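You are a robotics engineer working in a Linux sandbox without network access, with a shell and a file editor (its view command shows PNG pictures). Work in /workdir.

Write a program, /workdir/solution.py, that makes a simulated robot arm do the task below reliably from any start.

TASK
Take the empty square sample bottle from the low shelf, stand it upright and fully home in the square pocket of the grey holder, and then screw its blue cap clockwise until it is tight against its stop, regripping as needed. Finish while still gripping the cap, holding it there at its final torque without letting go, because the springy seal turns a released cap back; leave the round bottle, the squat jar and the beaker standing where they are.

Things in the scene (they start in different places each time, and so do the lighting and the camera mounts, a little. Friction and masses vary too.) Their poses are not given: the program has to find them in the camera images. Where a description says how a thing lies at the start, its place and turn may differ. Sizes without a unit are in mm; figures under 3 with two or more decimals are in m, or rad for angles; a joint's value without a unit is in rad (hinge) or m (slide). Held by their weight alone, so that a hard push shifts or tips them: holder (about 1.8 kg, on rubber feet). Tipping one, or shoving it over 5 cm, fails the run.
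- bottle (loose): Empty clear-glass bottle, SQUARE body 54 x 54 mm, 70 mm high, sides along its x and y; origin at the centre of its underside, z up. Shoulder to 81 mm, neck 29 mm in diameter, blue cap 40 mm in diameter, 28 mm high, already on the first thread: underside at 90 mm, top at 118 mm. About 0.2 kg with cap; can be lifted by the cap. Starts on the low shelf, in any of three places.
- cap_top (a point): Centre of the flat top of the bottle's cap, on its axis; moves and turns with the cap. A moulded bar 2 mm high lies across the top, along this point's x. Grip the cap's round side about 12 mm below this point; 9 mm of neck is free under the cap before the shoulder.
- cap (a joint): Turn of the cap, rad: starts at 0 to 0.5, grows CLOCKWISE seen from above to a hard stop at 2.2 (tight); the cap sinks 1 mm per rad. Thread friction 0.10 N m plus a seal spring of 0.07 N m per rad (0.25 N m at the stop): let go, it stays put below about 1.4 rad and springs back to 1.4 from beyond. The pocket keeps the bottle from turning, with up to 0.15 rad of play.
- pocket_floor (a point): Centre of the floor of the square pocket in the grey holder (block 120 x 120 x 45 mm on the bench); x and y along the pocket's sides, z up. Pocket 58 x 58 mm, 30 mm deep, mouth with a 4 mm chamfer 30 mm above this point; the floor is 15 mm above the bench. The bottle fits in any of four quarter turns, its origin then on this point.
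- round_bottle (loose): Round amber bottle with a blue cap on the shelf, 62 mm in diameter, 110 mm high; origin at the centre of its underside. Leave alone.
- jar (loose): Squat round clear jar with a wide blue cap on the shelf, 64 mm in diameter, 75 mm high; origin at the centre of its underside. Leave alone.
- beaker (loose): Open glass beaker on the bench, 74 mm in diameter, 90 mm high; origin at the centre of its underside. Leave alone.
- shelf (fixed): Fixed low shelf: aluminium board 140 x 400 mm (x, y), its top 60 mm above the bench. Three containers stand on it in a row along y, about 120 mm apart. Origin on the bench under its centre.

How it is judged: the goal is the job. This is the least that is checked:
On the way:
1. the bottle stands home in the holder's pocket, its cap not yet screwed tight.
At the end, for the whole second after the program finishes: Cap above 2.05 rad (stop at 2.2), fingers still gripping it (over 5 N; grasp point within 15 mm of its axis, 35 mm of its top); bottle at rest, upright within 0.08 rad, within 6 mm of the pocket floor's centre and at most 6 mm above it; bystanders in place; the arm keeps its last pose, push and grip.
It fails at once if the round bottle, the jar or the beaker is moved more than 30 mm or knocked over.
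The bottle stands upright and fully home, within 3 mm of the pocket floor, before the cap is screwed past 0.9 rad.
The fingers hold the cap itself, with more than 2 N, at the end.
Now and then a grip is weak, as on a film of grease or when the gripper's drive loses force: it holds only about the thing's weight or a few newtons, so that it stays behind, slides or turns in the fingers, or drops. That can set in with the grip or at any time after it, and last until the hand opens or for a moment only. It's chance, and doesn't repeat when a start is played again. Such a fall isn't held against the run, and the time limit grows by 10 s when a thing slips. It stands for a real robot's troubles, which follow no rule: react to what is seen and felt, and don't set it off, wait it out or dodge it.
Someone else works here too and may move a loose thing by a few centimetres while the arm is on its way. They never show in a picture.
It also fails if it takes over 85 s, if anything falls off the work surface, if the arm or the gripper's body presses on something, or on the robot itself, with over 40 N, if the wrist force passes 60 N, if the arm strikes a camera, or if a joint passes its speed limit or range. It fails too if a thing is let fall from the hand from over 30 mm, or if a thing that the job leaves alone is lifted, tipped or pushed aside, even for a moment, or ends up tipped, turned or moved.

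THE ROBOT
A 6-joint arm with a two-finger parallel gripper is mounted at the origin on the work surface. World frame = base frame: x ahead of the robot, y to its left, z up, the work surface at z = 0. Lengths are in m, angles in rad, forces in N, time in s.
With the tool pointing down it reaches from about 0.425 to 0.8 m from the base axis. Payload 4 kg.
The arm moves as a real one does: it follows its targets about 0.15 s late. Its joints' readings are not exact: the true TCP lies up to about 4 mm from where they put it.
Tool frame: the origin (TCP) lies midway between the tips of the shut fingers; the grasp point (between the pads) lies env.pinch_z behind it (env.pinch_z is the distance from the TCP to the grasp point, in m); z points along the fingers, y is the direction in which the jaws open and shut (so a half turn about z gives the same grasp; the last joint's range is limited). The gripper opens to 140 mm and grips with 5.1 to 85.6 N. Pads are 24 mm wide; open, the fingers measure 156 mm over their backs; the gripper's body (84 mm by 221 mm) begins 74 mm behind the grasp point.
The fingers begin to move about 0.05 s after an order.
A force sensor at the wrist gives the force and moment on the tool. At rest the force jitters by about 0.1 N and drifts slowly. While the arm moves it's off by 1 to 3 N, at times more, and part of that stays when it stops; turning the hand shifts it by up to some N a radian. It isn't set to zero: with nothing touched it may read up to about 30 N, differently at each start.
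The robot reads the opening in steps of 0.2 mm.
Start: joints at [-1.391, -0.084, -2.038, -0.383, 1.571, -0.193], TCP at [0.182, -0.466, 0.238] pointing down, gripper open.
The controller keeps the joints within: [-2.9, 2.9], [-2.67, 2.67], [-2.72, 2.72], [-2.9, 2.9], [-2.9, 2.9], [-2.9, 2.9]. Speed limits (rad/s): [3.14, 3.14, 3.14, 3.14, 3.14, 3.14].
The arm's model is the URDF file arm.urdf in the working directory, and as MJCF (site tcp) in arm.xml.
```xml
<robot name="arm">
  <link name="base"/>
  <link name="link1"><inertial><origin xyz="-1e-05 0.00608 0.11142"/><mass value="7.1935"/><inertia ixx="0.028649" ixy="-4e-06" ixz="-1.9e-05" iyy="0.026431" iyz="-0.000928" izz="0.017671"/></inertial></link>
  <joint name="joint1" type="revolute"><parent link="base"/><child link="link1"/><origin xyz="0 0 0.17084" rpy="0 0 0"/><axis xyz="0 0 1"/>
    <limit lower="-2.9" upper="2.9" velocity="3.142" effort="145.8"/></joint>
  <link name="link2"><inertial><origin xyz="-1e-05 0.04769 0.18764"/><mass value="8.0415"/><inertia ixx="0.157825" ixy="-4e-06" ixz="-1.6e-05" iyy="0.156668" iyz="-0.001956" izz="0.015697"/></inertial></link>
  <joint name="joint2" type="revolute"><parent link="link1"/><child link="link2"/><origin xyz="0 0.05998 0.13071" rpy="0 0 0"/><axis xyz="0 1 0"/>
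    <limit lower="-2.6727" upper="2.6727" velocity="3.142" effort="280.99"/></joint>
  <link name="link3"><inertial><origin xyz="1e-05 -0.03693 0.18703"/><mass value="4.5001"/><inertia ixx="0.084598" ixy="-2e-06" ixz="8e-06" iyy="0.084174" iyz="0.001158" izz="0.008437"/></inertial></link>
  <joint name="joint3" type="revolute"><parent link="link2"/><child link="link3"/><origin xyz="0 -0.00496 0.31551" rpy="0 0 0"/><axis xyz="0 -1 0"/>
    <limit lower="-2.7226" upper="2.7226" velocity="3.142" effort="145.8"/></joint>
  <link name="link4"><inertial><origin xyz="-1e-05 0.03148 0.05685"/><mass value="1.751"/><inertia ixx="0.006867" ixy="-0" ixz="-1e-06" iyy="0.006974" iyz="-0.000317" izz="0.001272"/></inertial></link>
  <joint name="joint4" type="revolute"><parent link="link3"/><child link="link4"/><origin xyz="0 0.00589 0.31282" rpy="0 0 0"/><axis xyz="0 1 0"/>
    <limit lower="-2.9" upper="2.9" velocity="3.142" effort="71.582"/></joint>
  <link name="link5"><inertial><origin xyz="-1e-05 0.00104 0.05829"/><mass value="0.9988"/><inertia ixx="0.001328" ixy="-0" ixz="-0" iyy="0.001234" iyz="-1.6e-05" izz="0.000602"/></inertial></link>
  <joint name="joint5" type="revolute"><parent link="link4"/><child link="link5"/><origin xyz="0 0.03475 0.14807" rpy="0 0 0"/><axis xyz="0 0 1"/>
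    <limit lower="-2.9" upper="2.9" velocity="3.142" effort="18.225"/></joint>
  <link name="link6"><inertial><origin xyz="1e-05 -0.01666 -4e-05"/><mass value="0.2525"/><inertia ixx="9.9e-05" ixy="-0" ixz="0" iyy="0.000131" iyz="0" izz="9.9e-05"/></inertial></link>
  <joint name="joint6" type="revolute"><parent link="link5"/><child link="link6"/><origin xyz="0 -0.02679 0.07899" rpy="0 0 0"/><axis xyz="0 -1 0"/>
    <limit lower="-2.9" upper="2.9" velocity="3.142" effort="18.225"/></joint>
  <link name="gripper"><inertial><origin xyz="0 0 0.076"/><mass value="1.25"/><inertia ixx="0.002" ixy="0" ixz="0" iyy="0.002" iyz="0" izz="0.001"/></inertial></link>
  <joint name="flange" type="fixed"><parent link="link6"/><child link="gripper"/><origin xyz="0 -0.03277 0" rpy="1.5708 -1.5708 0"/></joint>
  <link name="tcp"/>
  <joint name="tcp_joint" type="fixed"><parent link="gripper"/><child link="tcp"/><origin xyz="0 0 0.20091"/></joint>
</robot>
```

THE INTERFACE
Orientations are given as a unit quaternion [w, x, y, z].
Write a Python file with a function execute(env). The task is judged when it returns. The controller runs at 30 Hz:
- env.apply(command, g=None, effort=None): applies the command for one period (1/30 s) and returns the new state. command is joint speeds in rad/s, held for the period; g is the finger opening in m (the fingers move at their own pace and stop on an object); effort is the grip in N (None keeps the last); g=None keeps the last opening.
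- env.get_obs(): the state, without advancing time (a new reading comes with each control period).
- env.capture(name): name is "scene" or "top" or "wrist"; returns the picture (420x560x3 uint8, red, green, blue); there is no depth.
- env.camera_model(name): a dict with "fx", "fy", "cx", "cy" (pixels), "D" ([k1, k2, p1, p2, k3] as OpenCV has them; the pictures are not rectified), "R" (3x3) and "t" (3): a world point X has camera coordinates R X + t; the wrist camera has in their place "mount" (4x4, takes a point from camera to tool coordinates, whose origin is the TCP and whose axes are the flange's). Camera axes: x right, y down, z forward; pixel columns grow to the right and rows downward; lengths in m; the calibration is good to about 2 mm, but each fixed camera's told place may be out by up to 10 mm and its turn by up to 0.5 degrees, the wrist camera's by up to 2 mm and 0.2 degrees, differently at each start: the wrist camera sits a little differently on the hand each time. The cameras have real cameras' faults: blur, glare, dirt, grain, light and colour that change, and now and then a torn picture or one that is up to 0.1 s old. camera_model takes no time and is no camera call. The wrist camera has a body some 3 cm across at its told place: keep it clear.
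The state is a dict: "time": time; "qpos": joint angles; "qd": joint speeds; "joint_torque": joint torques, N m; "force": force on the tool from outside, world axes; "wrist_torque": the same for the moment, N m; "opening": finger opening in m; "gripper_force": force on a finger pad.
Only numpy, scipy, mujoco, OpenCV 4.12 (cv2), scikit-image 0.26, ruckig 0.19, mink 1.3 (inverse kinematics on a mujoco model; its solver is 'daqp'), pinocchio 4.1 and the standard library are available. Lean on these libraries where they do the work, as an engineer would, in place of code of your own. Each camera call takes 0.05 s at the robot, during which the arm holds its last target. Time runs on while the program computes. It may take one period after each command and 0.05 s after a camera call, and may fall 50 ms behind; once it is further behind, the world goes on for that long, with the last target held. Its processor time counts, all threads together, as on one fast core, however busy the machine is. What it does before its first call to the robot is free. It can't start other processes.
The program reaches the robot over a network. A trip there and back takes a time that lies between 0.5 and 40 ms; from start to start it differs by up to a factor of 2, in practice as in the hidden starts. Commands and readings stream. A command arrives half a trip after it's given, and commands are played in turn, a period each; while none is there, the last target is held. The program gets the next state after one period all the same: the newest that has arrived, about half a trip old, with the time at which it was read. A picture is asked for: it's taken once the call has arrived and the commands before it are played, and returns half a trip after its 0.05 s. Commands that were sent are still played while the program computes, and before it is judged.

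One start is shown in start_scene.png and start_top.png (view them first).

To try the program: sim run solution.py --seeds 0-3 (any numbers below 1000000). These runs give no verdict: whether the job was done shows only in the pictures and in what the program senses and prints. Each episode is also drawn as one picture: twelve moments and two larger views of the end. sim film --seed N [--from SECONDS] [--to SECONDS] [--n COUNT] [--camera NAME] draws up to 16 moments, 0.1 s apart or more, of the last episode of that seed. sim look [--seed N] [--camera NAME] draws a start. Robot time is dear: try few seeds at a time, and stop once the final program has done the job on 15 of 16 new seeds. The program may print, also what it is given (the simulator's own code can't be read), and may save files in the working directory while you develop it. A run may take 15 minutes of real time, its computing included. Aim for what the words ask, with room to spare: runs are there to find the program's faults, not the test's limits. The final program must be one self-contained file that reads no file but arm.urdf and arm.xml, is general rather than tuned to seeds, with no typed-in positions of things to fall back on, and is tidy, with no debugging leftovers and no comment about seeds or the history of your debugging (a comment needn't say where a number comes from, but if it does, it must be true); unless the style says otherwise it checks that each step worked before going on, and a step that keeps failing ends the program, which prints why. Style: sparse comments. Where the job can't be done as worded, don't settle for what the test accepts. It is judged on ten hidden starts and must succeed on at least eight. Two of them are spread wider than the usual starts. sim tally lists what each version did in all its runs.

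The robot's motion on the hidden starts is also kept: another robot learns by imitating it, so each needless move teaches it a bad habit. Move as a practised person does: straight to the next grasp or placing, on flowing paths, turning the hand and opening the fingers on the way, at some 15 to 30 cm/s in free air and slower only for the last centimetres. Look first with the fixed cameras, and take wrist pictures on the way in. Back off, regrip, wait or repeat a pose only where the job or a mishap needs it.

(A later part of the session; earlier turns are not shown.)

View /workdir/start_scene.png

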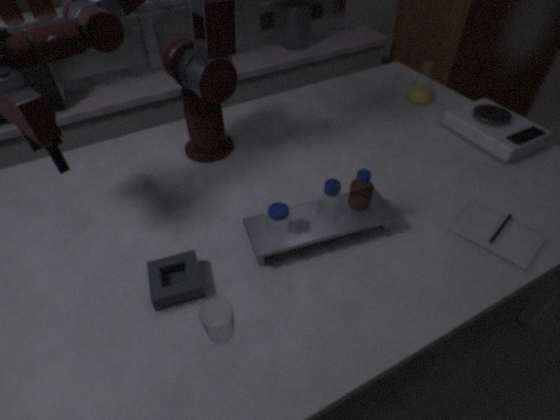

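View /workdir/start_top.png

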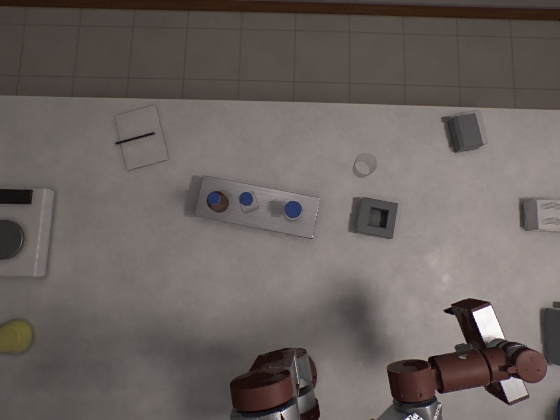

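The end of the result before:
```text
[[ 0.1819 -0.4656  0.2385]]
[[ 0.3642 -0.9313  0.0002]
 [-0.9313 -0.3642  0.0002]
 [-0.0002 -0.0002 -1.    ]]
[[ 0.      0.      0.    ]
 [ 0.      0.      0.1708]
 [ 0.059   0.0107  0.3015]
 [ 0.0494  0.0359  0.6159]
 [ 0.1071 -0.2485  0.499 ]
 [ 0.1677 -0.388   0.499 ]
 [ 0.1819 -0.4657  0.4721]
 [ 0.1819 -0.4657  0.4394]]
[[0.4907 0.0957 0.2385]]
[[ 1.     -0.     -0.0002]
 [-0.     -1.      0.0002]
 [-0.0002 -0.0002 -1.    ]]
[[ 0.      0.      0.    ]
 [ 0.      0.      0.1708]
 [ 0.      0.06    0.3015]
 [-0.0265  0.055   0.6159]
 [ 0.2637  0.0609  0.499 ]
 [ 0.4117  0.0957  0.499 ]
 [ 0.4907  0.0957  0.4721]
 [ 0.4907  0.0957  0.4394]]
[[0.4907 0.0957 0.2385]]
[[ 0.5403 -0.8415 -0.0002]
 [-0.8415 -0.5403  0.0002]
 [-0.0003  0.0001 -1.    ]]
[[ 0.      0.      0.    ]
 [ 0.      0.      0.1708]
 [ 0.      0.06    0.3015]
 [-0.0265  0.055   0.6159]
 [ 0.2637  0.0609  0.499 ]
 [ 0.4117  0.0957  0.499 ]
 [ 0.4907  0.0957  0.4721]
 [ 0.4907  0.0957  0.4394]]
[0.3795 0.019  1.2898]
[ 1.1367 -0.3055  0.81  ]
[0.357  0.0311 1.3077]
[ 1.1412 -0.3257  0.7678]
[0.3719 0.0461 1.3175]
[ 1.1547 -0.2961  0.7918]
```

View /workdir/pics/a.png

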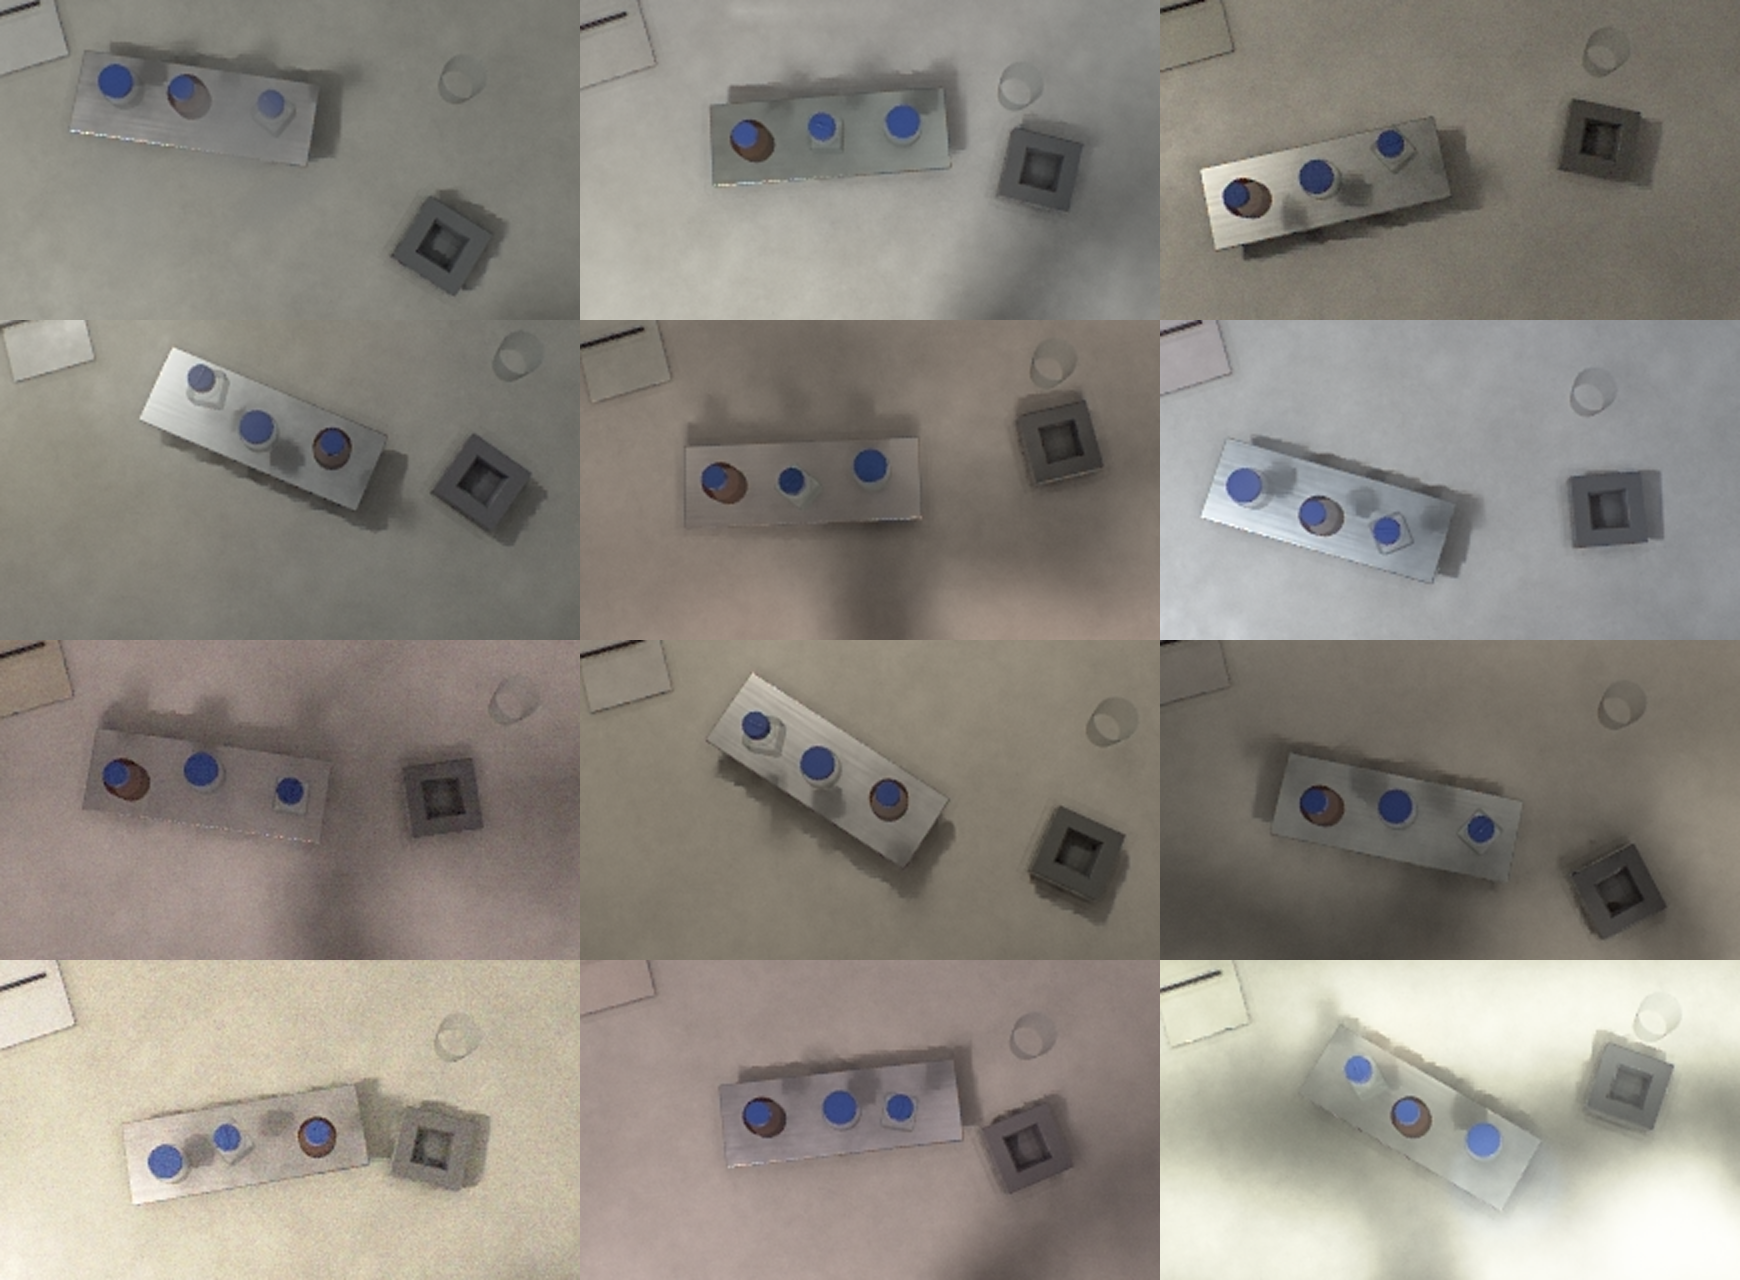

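```bash
cd /workdir; cat > p1.py <<'E'
"""Stand the square bottle in the holder's pocket and screw its cap tight."""
import cv2
import mujoco
import numpy as np
import ruckig
from scipy import ndimage, optimize
from scipy.spatial.transform import Rotation

cv2.setNumThreads(1)

DT = 1 / 30
QUARTER = np.pi / 2
UP = np.array([0.0, 0.0, 1.0])

SHELF_TOP = 0.060
BODY_HALF, BODY_TOP = 0.027, 0.070
CAP_RADIUS, CAP_BOTTOM, CAP_TOP = 0.020, 0.090, 0.118
HOLDER_HALF, HOLDER_TOP = 0.060, 0.045
POCKET_HALF, MOUTH_HALF, POCKET_FLOOR = 0.029, 0.033, 0.015


class Failure(Exception):
    pass


def wrap(angle, period):
    return (angle + period / 2) % period - period / 2


def turn_z(angle):
    c, s = np.cos(angle), np.sin(angle)
    return np.array([[c, -s, 0], [s, c, 0], [0, 0, 1]])


class View:
    """A picture with its camera: a world point X has camera coordinates R X + t."""

    def __init__(self, image, model, R, t):
        self.model, self.R, self.t = model, np.asarray(R), np.asarray(t)
        self.eye = -self.R.T @ self.t
        self.rgb = image.astype(np.float32)

    def project(self, points):
        m = self.model
        k1, k2, p1, p2, k3 = m["D"]
        c = points @ self.R.T + self.t
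        x, y = c[..., 0] / c[..., 2], c[..., 1] / c[..., 2]
        r2 = np.minimum(x * x + y * y, 1.5)
        k = 1 + r2 * (k1 + r2 * (k2 + r2 * k3))
        u = x * k + 2 * p1 * x * y + p2 * (r2 + 2 * x * x)
        v = y * k + 2 * p2 * x * y + p1 * (r2 + 2 * y * y)
        return np.stack([m["fx"] * u + m["cx"], m["fy"] * v + m["cy"]], -1)

    def plan(self, low, high, z, step):
        """The picture laid out on the level plane z; pixel [i, j] lies at low + step * (i, j)."""
        x, y = np.meshgrid(np.arange(low[0], high[0], step), np.arange(low[1], high[1], step), indexing="ij")
        return sample(self.rgb, self.project(np.stack([x, y, np.full_like(x, z)], -1)))


def sample(image, pixels):
    return cv2.remap(image, pixels.astype(np.float32), None, cv2.INTER_LINEAR, borderMode=cv2.BORDER_REPLICATE)


def blur(image, sigma):
    return cv2.GaussianBlur(image, (0, 0), sigma)


REACH_LOW, REACH_HIGH = np.array([0.2, -0.6]), np.array([0.9, 0.6])


def blueness(rgb):
    rgb = rgb / np.median(rgb[::8, ::8].reshape(-1, 3), axis=0)
    return (rgb[..., 2] - rgb[..., 0]) / (rgb[..., 2] + rgb[..., 0] + 0.1)


def find_caps(view, z):
    """Blue patches as (place on the plane z, diameter, how amber the surround is)."""
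    step = 0.003
    blue = blueness(blur(view.plan(REACH_LOW, REACH_HIGH, z, step), 0.8))
    labels, _ = ndimage.label(blur(blue, 1.5) > 0.1)
    caps = []
    for n, box in enumerate(ndimage.find_objects(labels), 1):
        box = tuple(slice(max(s.start - 12, 0), s.stop + 12) for s in box)
        patch, own = blue[box], labels[box] == n
        core = ndimage.binary_dilation(own, iterations=2) & (patch > 0.5 * np.percentile(patch[own], 85))
        diameter = 2 * step * np.sqrt(core.sum() / np.pi)
        if 0.02 < diameter < 0.075:
            centre = np.argwhere(core).mean(0) + [s.start for s in box]
            amber = np.median(patch) - np.percentile(patch, 5)
            caps.append((REACH_LOW + step * centre, diameter, amber))
    return caps


def find_holder(view):
    step, n = 0.004, 20
    grey = np.log(view.plan(REACH_LOW, REACH_HIGH, HOLDER_TOP, step).mean(2) + 5)
    grey = blur(grey, 0.7) - blur(grey, 4)
    x, y = np.mgrid[-2 * n:2 * n + 1, -2 * n:2 * n + 1] * step
    best = (-1,)
    for yaw in np.arange(0, QUARTER, QUARTER / 12):
        c, s = np.cos(yaw), np.sin(yaw)
        r = np.maximum(abs(c * x + s * y), abs(c * y - s * x))
        shade = np.interp(r, [0.012, 0.029, 0.034, 0.058, 0.062], [-0.3, -0.8, 0, 0, 1]).astype(np.float32)
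        shade = (blur(shade, 0.7) - blur(shade, 4))[n:-n, n:-n]
        _, score, _, (j, i) = cv2.minMaxLoc(cv2.matchTemplate(grey, shade, cv2.TM_CCOEFF_NORMED))
        best = max(best, (score, *(REACH_LOW + step * np.array([i + n, j + n])), yaw))
    return best
E
cat > t1.py <<'E'
from p1 import *
import pickle,time
np.set_printoptions(precision=3,suppress=True)
for i in range(24):
    D=pickle.load(open(f'data/s{i}.pkl','rb'));m=D['top_m']
    for im in D['top'][:1]:
        t=time.process_time();v=View(im,m,m['R'],m['t']);c=find_caps(v,.172);t1=time.process_time();h=find_holder(v);t2=time.process_time()
        print(i,[f'{p} {d*1e3:.0f} {a:.2f}' for p,d,a in sorted(c,key=lambda c:c[1])],np.array(h),'%.0f %.0f'%((t1-t)*1e3,(t2-t1)*1e3))
E
python3 t1.py
```

```text
0 ['[0.632 0.22 ] 36 0.02', '[0.606 0.084] 40 0.03', '[0.643 0.32 ] 51 0.02'] [ 0.386  0.588 -0.04   1.44 ] 14 16
1 ['[0.554 0.267] 37 0.12', '[0.563 0.149] 40 0.02', '[0.568 0.024] 50 0.02'] [ 0.685  0.504 -0.208  1.309] 10 15
2 ['[0.462 0.385] 36 0.08', '[0.545 0.152] 39 0.02', '[0.492 0.264] 49 0.02'] [ 0.591  0.576 -0.196  1.44 ] 9 14
3 ['[0.557 0.015] 36 0.06', '[0.655 0.223] 41 0.04', '[0.578 0.133] 51 0.03'] [ 0.416  0.512 -0.24   0.916] 9 15
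4 ['[0.516 0.315] 35 0.11', '[0.511 0.196] 38 0.01', '[0.535 0.076] 49 0.02'] [ 0.593  0.6   -0.24   0.262] 9 14
5 ['[0.461 0.266] 37 0.04', '[0.431 0.156] 39 0.01', '[0.503 0.37 ] 51 0.03'] [ 0.691  0.468 -0.2    0.   ] 9 14
6 ['[0.555 0.319] 37 0.12', '[0.533 0.053] 38 0.01', '[0.563 0.189] 50 0.02'] [ 0.722  0.54  -0.2    0.131] 9 15
7 ['[0.52  0.052] 36 0.07', '[0.62  0.257] 41 0.03', '[0.564 0.16 ] 49 0.04'] [ 0.434  0.452 -0.26   1.178] 9 15
8 ['[0.507 0.254] 37 0.11', '[0.471 0.001] 39 0.04', '[0.502 0.131] 49 0.05'] [ 0.493  0.38  -0.236  0.524] 10 14
9 ['[0.508 0.024] 36 0.07', '[0.503 0.163] 40 0.03', '[0.469 0.257] 50 0.02'] [ 0.364  0.508 -0.204  1.309] 9 14
10 ['[0.501 0.227] 38 0.07', '[0.514 0.009] 39 0.01', '[0.512 0.101] 51 0.03'] [ 0.444  0.464 -0.208  0.393] 9 14
11 ['[0.521 0.144] 37 0.06', '[0.588 0.22 ] 41 0.03', '[0.476 0.027] 52 0.04'] [ 0.504  0.58  -0.224  1.178] 9 14
12 ['[0.453 0.412] 37 0.12', '[0.5  0.32] 39 0.06', '[0.52  0.184] 49 0.01'] [ 0.41   0.816 -0.5    0.131] 9 14
13 ['[0.631 0.162] 36 0.03', '[0.6   0.282] 40 0.01', '[0.587 0.385] 50 0.02'] [ 0.492  0.512 -0.316  0.262] 9 13
14 ['[0.642 0.409] 38 0.06', '[0.648 0.19 ] 41 0.03', '[0.644 0.281] 51 0.03'] [0.41  0.816 0.268 0.   ] 9 13
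15 ['[0.524 0.257] 36 0.06', '[0.492 0.151] 38 0.01', '[0.56  0.366] 50 0.01'] [ 0.541  0.412 -0.18   0.524] 9 14
16 ['[ 0.217 -0.543] 32 0.17', '[0.58  0.196] 37 0.13', '[0.593 0.091] 39 0.02', '[ 0.564 -0.04 ] 50 0.02'] [ 0.354  0.552 -0.016  0.   ] 8 14
17 ['[0.658 0.131] 36 0.09', '[0.652 0.245] 40 0.03', '[0.697 0.019] 50 0.03'] [ 0.577  0.484 -0.34   1.178] 9 14
18 ['[0.59  0.185] 38 0.09', '[0.534 0.269] 41 0.04', '[0.589 0.061] 49 0.05'] [ 0.701  0.464 -0.1    1.178] 9 14
19 ['[0.638 0.244] 36 0.08', '[0.577 0.158] 40 0.05', '[0.515 0.042] 50 0.05'] [0.395 0.664 0.024 1.047] 8 13
20 ['[0.486 0.266] 37 0.11', '[ 0.419 -0.003] 40 0.03', '[0.464 0.145] 51 0.02'] [ 0.54   0.456 -0.204  0.   ] 9 13
21 ['[0.67  0.012] 35 0.09', '[0.659 0.281] 39 0.03', '[0.659 0.133] 48 0.03'] [ 0.506  0.452 -0.124  0.   ] 8 14
22 ['[0.581 0.145] 38 0.06', '[0.556 0.054] 40 0.05', '[0.61  0.247] 49 0.05'] [ 0.562  0.436 -0.252  1.178] 8 14
23 ['[0.649 0.28 ] 36 0.13', '[0.58  0.391] 41 0.05', '[0.682 0.161] 50 0.05'] [ 0.405  0.488 -0.1    1.047] 10 14
```

```bash
cd /workdir; python3 - <<'E'
s=open('p1.py').read()
s=s[:s.index('def find_caps')]+'''def find_caps(view, z):
    """Cap-sized blue patches as (place on the plane z, diameter)."""
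    step = 0.003
    blue = blueness(blur(view.plan(REACH_LOW, REACH_HIGH, z, step), 0.8))
    labels, _ = ndimage.label(blur(blue, 1.5) > 0.08)
    caps = []
    for n, box in enumerate(ndimage.find_objects(labels), 1):
        box = tuple(slice(max(s.start - 3, 0), s.stop + 3) for s in box)
        patch, own = blue[box], labels[box] == n
        core = ndimage.binary_dilation(own, iterations=2) & (patch > 0.5 * np.percentile(patch[own], 85))
        diameter = 2 * step * np.sqrt(core.sum() / np.pi)
        if 0.024 < diameter < 0.075:
            centre = np.argwhere(core).mean(0) + [s.start for s in box]
            caps.append((REACH_LOW + step * centre, diameter))
    return caps


def amber(view, xy):
    """How much redder than its surround the body under a cap on the shelf is."""
    around = np.linspace(0, 2 * np.pi, 32, endpoint=False)
    ring = np.stack([np.cos(around), np.sin(around), 0 * around], -1)
    axis = np.array([[[*xy, SHELF_TOP + z]] for z in (0.01, 0.025, 0.04, 0.055)])
    body, surround = (np.log(sample(view.rgb, view.project(axis + r * ring)) + 8) for r in (0.024, 0.06))
    return np.median(body[..., 0] - body[..., 1]) - np.median(surround[..., 0] - surround[..., 1])


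def find_holder(view):
    """Match two nested squares, each darker inside, to the directions of the picture's edges."""
    step, n = 0.004, 18
    grey = blur(np.log(view.plan(REACH_LOW, REACH_HIGH, HOLDER_TOP, step).mean(2) + 5), 0.8)
    gx, gy = np.gradient(grey)
    size = np.hypot(gx, gy) + 0.02
    gx, gy = gx / size, gy / size
    x, y = np.mgrid[-n:n + 1, -n:n + 1] * step
    best = (-1,)
    for yaw in np.arange(0, QUARTER, QUARTER / 12):
        c, s = np.cos(yaw), np.sin(yaw)
        r = np.maximum(abs(c * x + s * y), abs(c * y - s * x))
        score = 1
        for half in (HOLDER_HALF, MOUTH_HALF - 0.001):
            kx, ky = np.gradient(np.clip((r - half) / step, -0.5, 0.5))
            match = cv2.filter2D(gx, -1, kx) + cv2.filter2D(gy, -1, ky)
            score = score * np.maximum(match, 0) / float(np.hypot(kx, ky).sum())
        _, top, _, (j, i) = cv2.minMaxLoc(score)
        cv2.circle(score,(j,i),12,0,-1)
        best = max(best, (top**0.5, *(REACH_LOW + step * np.array([i, j])), yaw,score.max()**.5))
    return best
'''
open('p1.py','w').write(s)
E
cat > t1.py <<'E'
from p1 import *
import pickle,time
np.set_printoptions(precision=3,suppress=True)
for i in range(24):
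    D=pickle.load(open(f'data/s{i}.pkl','rb'));m=D['top_m'];ms=D['scene_m'];s=View(blur(D['scene'][0].astype('f'),1),ms,ms['R'],ms['t'])
    for im in D['top'][:1]:
        t=time.process_time();v=View(im,m,m['R'],m['t']);c=find_caps(v,.172);t1=time.process_time();h=find_holder(v);t2=time.process_time()
        print(i,[f'{d*1e3:.0f} {amber(v,p):.2f} {amber(s,p):.2f}' for p,d in sorted(c,key=lambda c:c[1])],np.array(h),'%.0f %.0f'%((t1-t)*1e3,(t2-t1)*1e3))
E
python3 t1.py
```

```text
0 ['36 0.03 0.04', '40 -0.01 -0.00', '51 -0.02 -0.00'] [ 0.453  0.392 -0.196  1.047  0.347] 15 146
1 ['37 0.15 0.14', '40 -0.02 -0.01', '50 -0.07 -0.01'] [ 0.778  0.504 -0.208  1.309  0.335] 8 146
2 ['36 0.10 0.17', '39 -0.03 -0.02', '49 -0.04 -0.00'] [ 0.749  0.58  -0.192  1.44   0.383] 10 151
3 ['36 0.10 0.22', '41 -0.01 -0.03', '51 -0.03 -0.02'] [ 0.49   0.512 -0.236  1.047  0.359] 10 154
4 ['35 0.14 0.22', '38 -0.06 -0.02', '49 -0.10 -0.04'] [ 0.747  0.6   -0.24   0.262  0.346] 11 146
5 ['38 0.06 0.10', '39 -0.00 -0.00', '51 -0.00 -0.00'] [ 0.764  0.468 -0.2    0.131  0.325] 10 140
6 ['37 0.16 0.11', '38 -0.05 -0.01', '50 -0.08 -0.02'] [ 0.8    0.54  -0.2    0.131  0.35 ] 7 146
7 ['36 0.10 0.08', '41 -0.01 -0.03', '49 -0.03 -0.04'] [ 0.607  0.452 -0.264  1.178  0.402] 9 142
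8 ['37 0.16 0.22', '39 -0.03 -0.01', '49 -0.06 -0.02'] [ 0.648  0.38  -0.24   0.524  0.365] 7 139
9 ['36 0.14 0.12', '40 -0.03 -0.00', '50 -0.03 0.00'] [ 0.475  0.492 -0.172  1.309  0.357] 10 151
10 ['38 0.11 0.07', '39 -0.04 -0.00', '51 -0.13 -0.00'] [ 0.591  0.468 -0.208  0.393  0.313] 8 146
11 ['37 0.13 0.13', '41 -0.02 -0.03', '52 -0.11 -0.10'] [ 0.644  0.58  -0.224  1.178  0.384] 8 138
12 ['37 0.15 0.24', '39 -0.03 -0.02', '49 -0.05 -0.04'] [ 0.554  0.568 -0.316  0.262  0.385] 7 136
13 ['36 0.06 0.09', '40 -0.02 -0.01', '50 -0.03 -0.00'] [ 0.671  0.516 -0.32   0.393  0.337] 8 139
14 ['38 0.10 0.37', '41 -0.02 -0.02', '51 -0.01 -0.02'] [ 0.41   0.58  -0.344  0.524  0.329] 7 139
15 ['36 0.07 0.07', '38 -0.02 -0.03', '50 -0.02 0.01'] [ 0.634  0.416 -0.18   0.524  0.374] 7 139
16 ['37 0.18 0.14', '39 -0.03 -0.02', '50 -0.09 -0.03', '66 0.17 -0.00'] [ 0.443  0.84  -0.56   0.785  0.403] 9 145
17 ['37 0.12 0.10', '40 -0.02 -0.01', '50 -0.03 -0.03'] [ 0.779  0.484 -0.34   1.178  0.388] 7 142
18 ['38 0.15 0.18', '41 -0.01 -0.04', '49 -0.03 -0.02'] [ 0.756  0.464 -0.1    1.178  0.333] 8 146
19 ['36 0.11 0.11', '40 -0.02 -0.02', '50 -0.06 -0.02'] [ 0.48   0.548 -0.172  1.047  0.378] 10 142
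20 ['37 0.17 0.05', '40 -0.05 -0.03', '51 -0.17 -0.04'] [ 0.733  0.46  -0.204  0.     0.413] 8 145
21 ['35 0.11 0.01', '39 -0.00 0.00', '48 -0.01 -0.03', '49 -0.04 0.01'] [ 0.649  0.452 -0.124  0.     0.493] 10 147
22 ['38 0.08 0.19', '40 -0.02 -0.02', '49 -0.01 -0.02'] [ 0.734  0.436 -0.252  1.178  0.395] 7 144
23 ['36 0.17 0.15', '41 -0.02 -0.04', '50 0.00 -0.02'] [ 0.539  0.516 -0.116  0.916  0.354] 10 145
```

```bash
cd /workdir; cat > t2.py <<'E'
from p1 import *
import pickle,time
T=[]
for i,c in {0:(.39,-.2),9:(.5,-.18),14:(.58,-.34),16:(.47,-.33),19:(.548,-.17),23:(.516,-.116),12:(.568,-.316)}.items():
    D=pickle.load(open(f'data/s{i}.pkl','rb'));col=[]
    for n in('top','scene'):
        m=D[n+'_m'];p=View(D[n][0],m,m['R'],m['t']).plan(np.array(c)-.12,np.array(c)+.1195,.045,.001)
        col.append(np.clip(p/p.mean()*150,0,255))
    T.append(np.vstack(col))
cv2.imwrite('pics/a.png',np.hstack(T)[...,::-1])
E
python3 t2.py
```

View /workdir/pics/a.png

```text
[ WARN:0@0.415] global loadsave.cpp:1063 imwrite_ Unsupported depth image for selected encoder is fallbacked to CV_8U.
```

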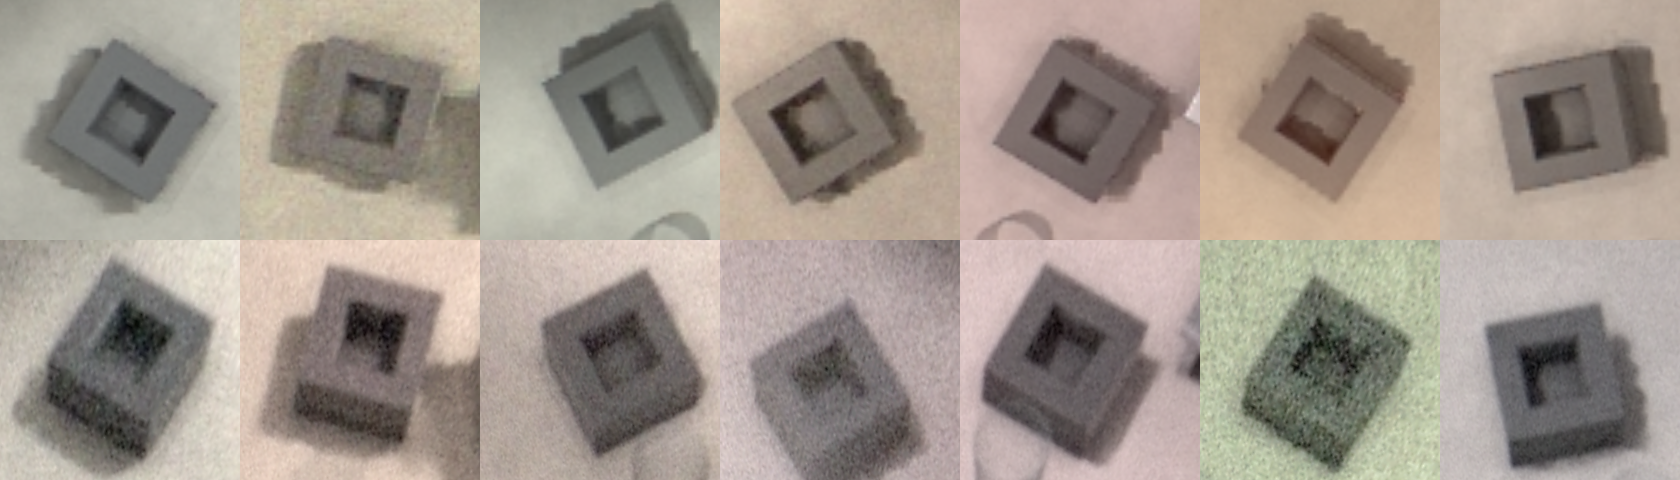

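```bash
cd /workdir; python3 - <<'E'
s=open('p1.py').read()
s=s[:s.index('def find_holder')]+'''def match_holder(view, near, span, step, yaws):
    """Best (score, place, yaw) of the holder's two nested squares within span of near."""
    n = int((span + HOLDER_HALF) / step) + 3
    a, b = np.mgrid[-n:n + 1, -n:n + 1] * step
    grid = np.stack([a, b, 0 * a], -1).astype(np.float32)
    grey = blur(np.log(view.rgb.mean(2) + 5), 0.6)
    reach = np.arange(-int(span / step), int(span / step) + 1)
    best = (-1,)
    for yaw in yaws:
        gx, gy = np.gradient(sample(grey, view.project(grid @ turn_z(yaw).T + [*near, HOLDER_TOP])))
        size = np.hypot(gx, gy) + 0.03
        score = 0
        for half, signed in ((HOLDER_HALF, False), (MOUTH_HALF, True)):
            k = round(half / step)
            for g, back in ((gx / size, np.asarray), ((gy / size).T, np.transpose)):
                line = cv2.blur(g, (2 * k - 1, 1))[:, n + reach]
                for side in (-1, 1):
                    edge = back(side * line[n + reach + side * k])
                    score = score + (edge if signed else np.maximum(edge, -0.7 * edge)) / 8
        i, j = np.unravel_index(score.argmax(), score.shape)
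        if score[i, j] > best[0]:
            best = score[i, j], near + turn_z(yaw)[:2, :2] @ reach[[i, j]] * step, yaw
    return best


def find_holder(top, scene):
    """Try the holder's outline on the patches that are dark to both fixed cameras."""
    step, dark = 0.01, []
    for view in (top, scene):
        grey = blur(np.log(view.plan(REACH_LOW, REACH_HIGH, HOLDER_TOP, step).mean(2) + 5), 1)
        dark.append(blur(cv2.morphologyEx(grey, cv2.MORPH_BLACKHAT, np.ones((21, 21))), 3))
    dark = dark[0] * dark[1]
    found = []
    for _ in range(3):
        j, i = cv2.minMaxLoc(dark)[3]
        cv2.circle(dark, (j, i), 9, 0, -1)
        found.append(match_holder(top, REACH_LOW + step * np.array([i, j]), 0.045, 0.003, np.arange(15) * QUARTER / 15))
    print([round(float(f[0]),2) for f in found],end=' ')
    return max(found, key=lambda f: f[0])
'''
open('p1.py','w').write(s)
E
sed -i "s/print(i,.*/print(i,h,'%.0f'%((t2-t1)*1e3))/" t1.py; python3 t1.py
```

```text
Traceback (most recent call last):
  File "/workdir/t1.py", line 7, in <module>
    t=time.process_time();v=View(im,m,m['R'],m['t']);c=find_caps(v,.172);t1=time.process_time();h=find_holder(v);t2=time.process_time()
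                                                                                                  ~~~~~~~~~~~^^^
TypeError: find_holder() missing 1 required positional argument: 'scene'
```

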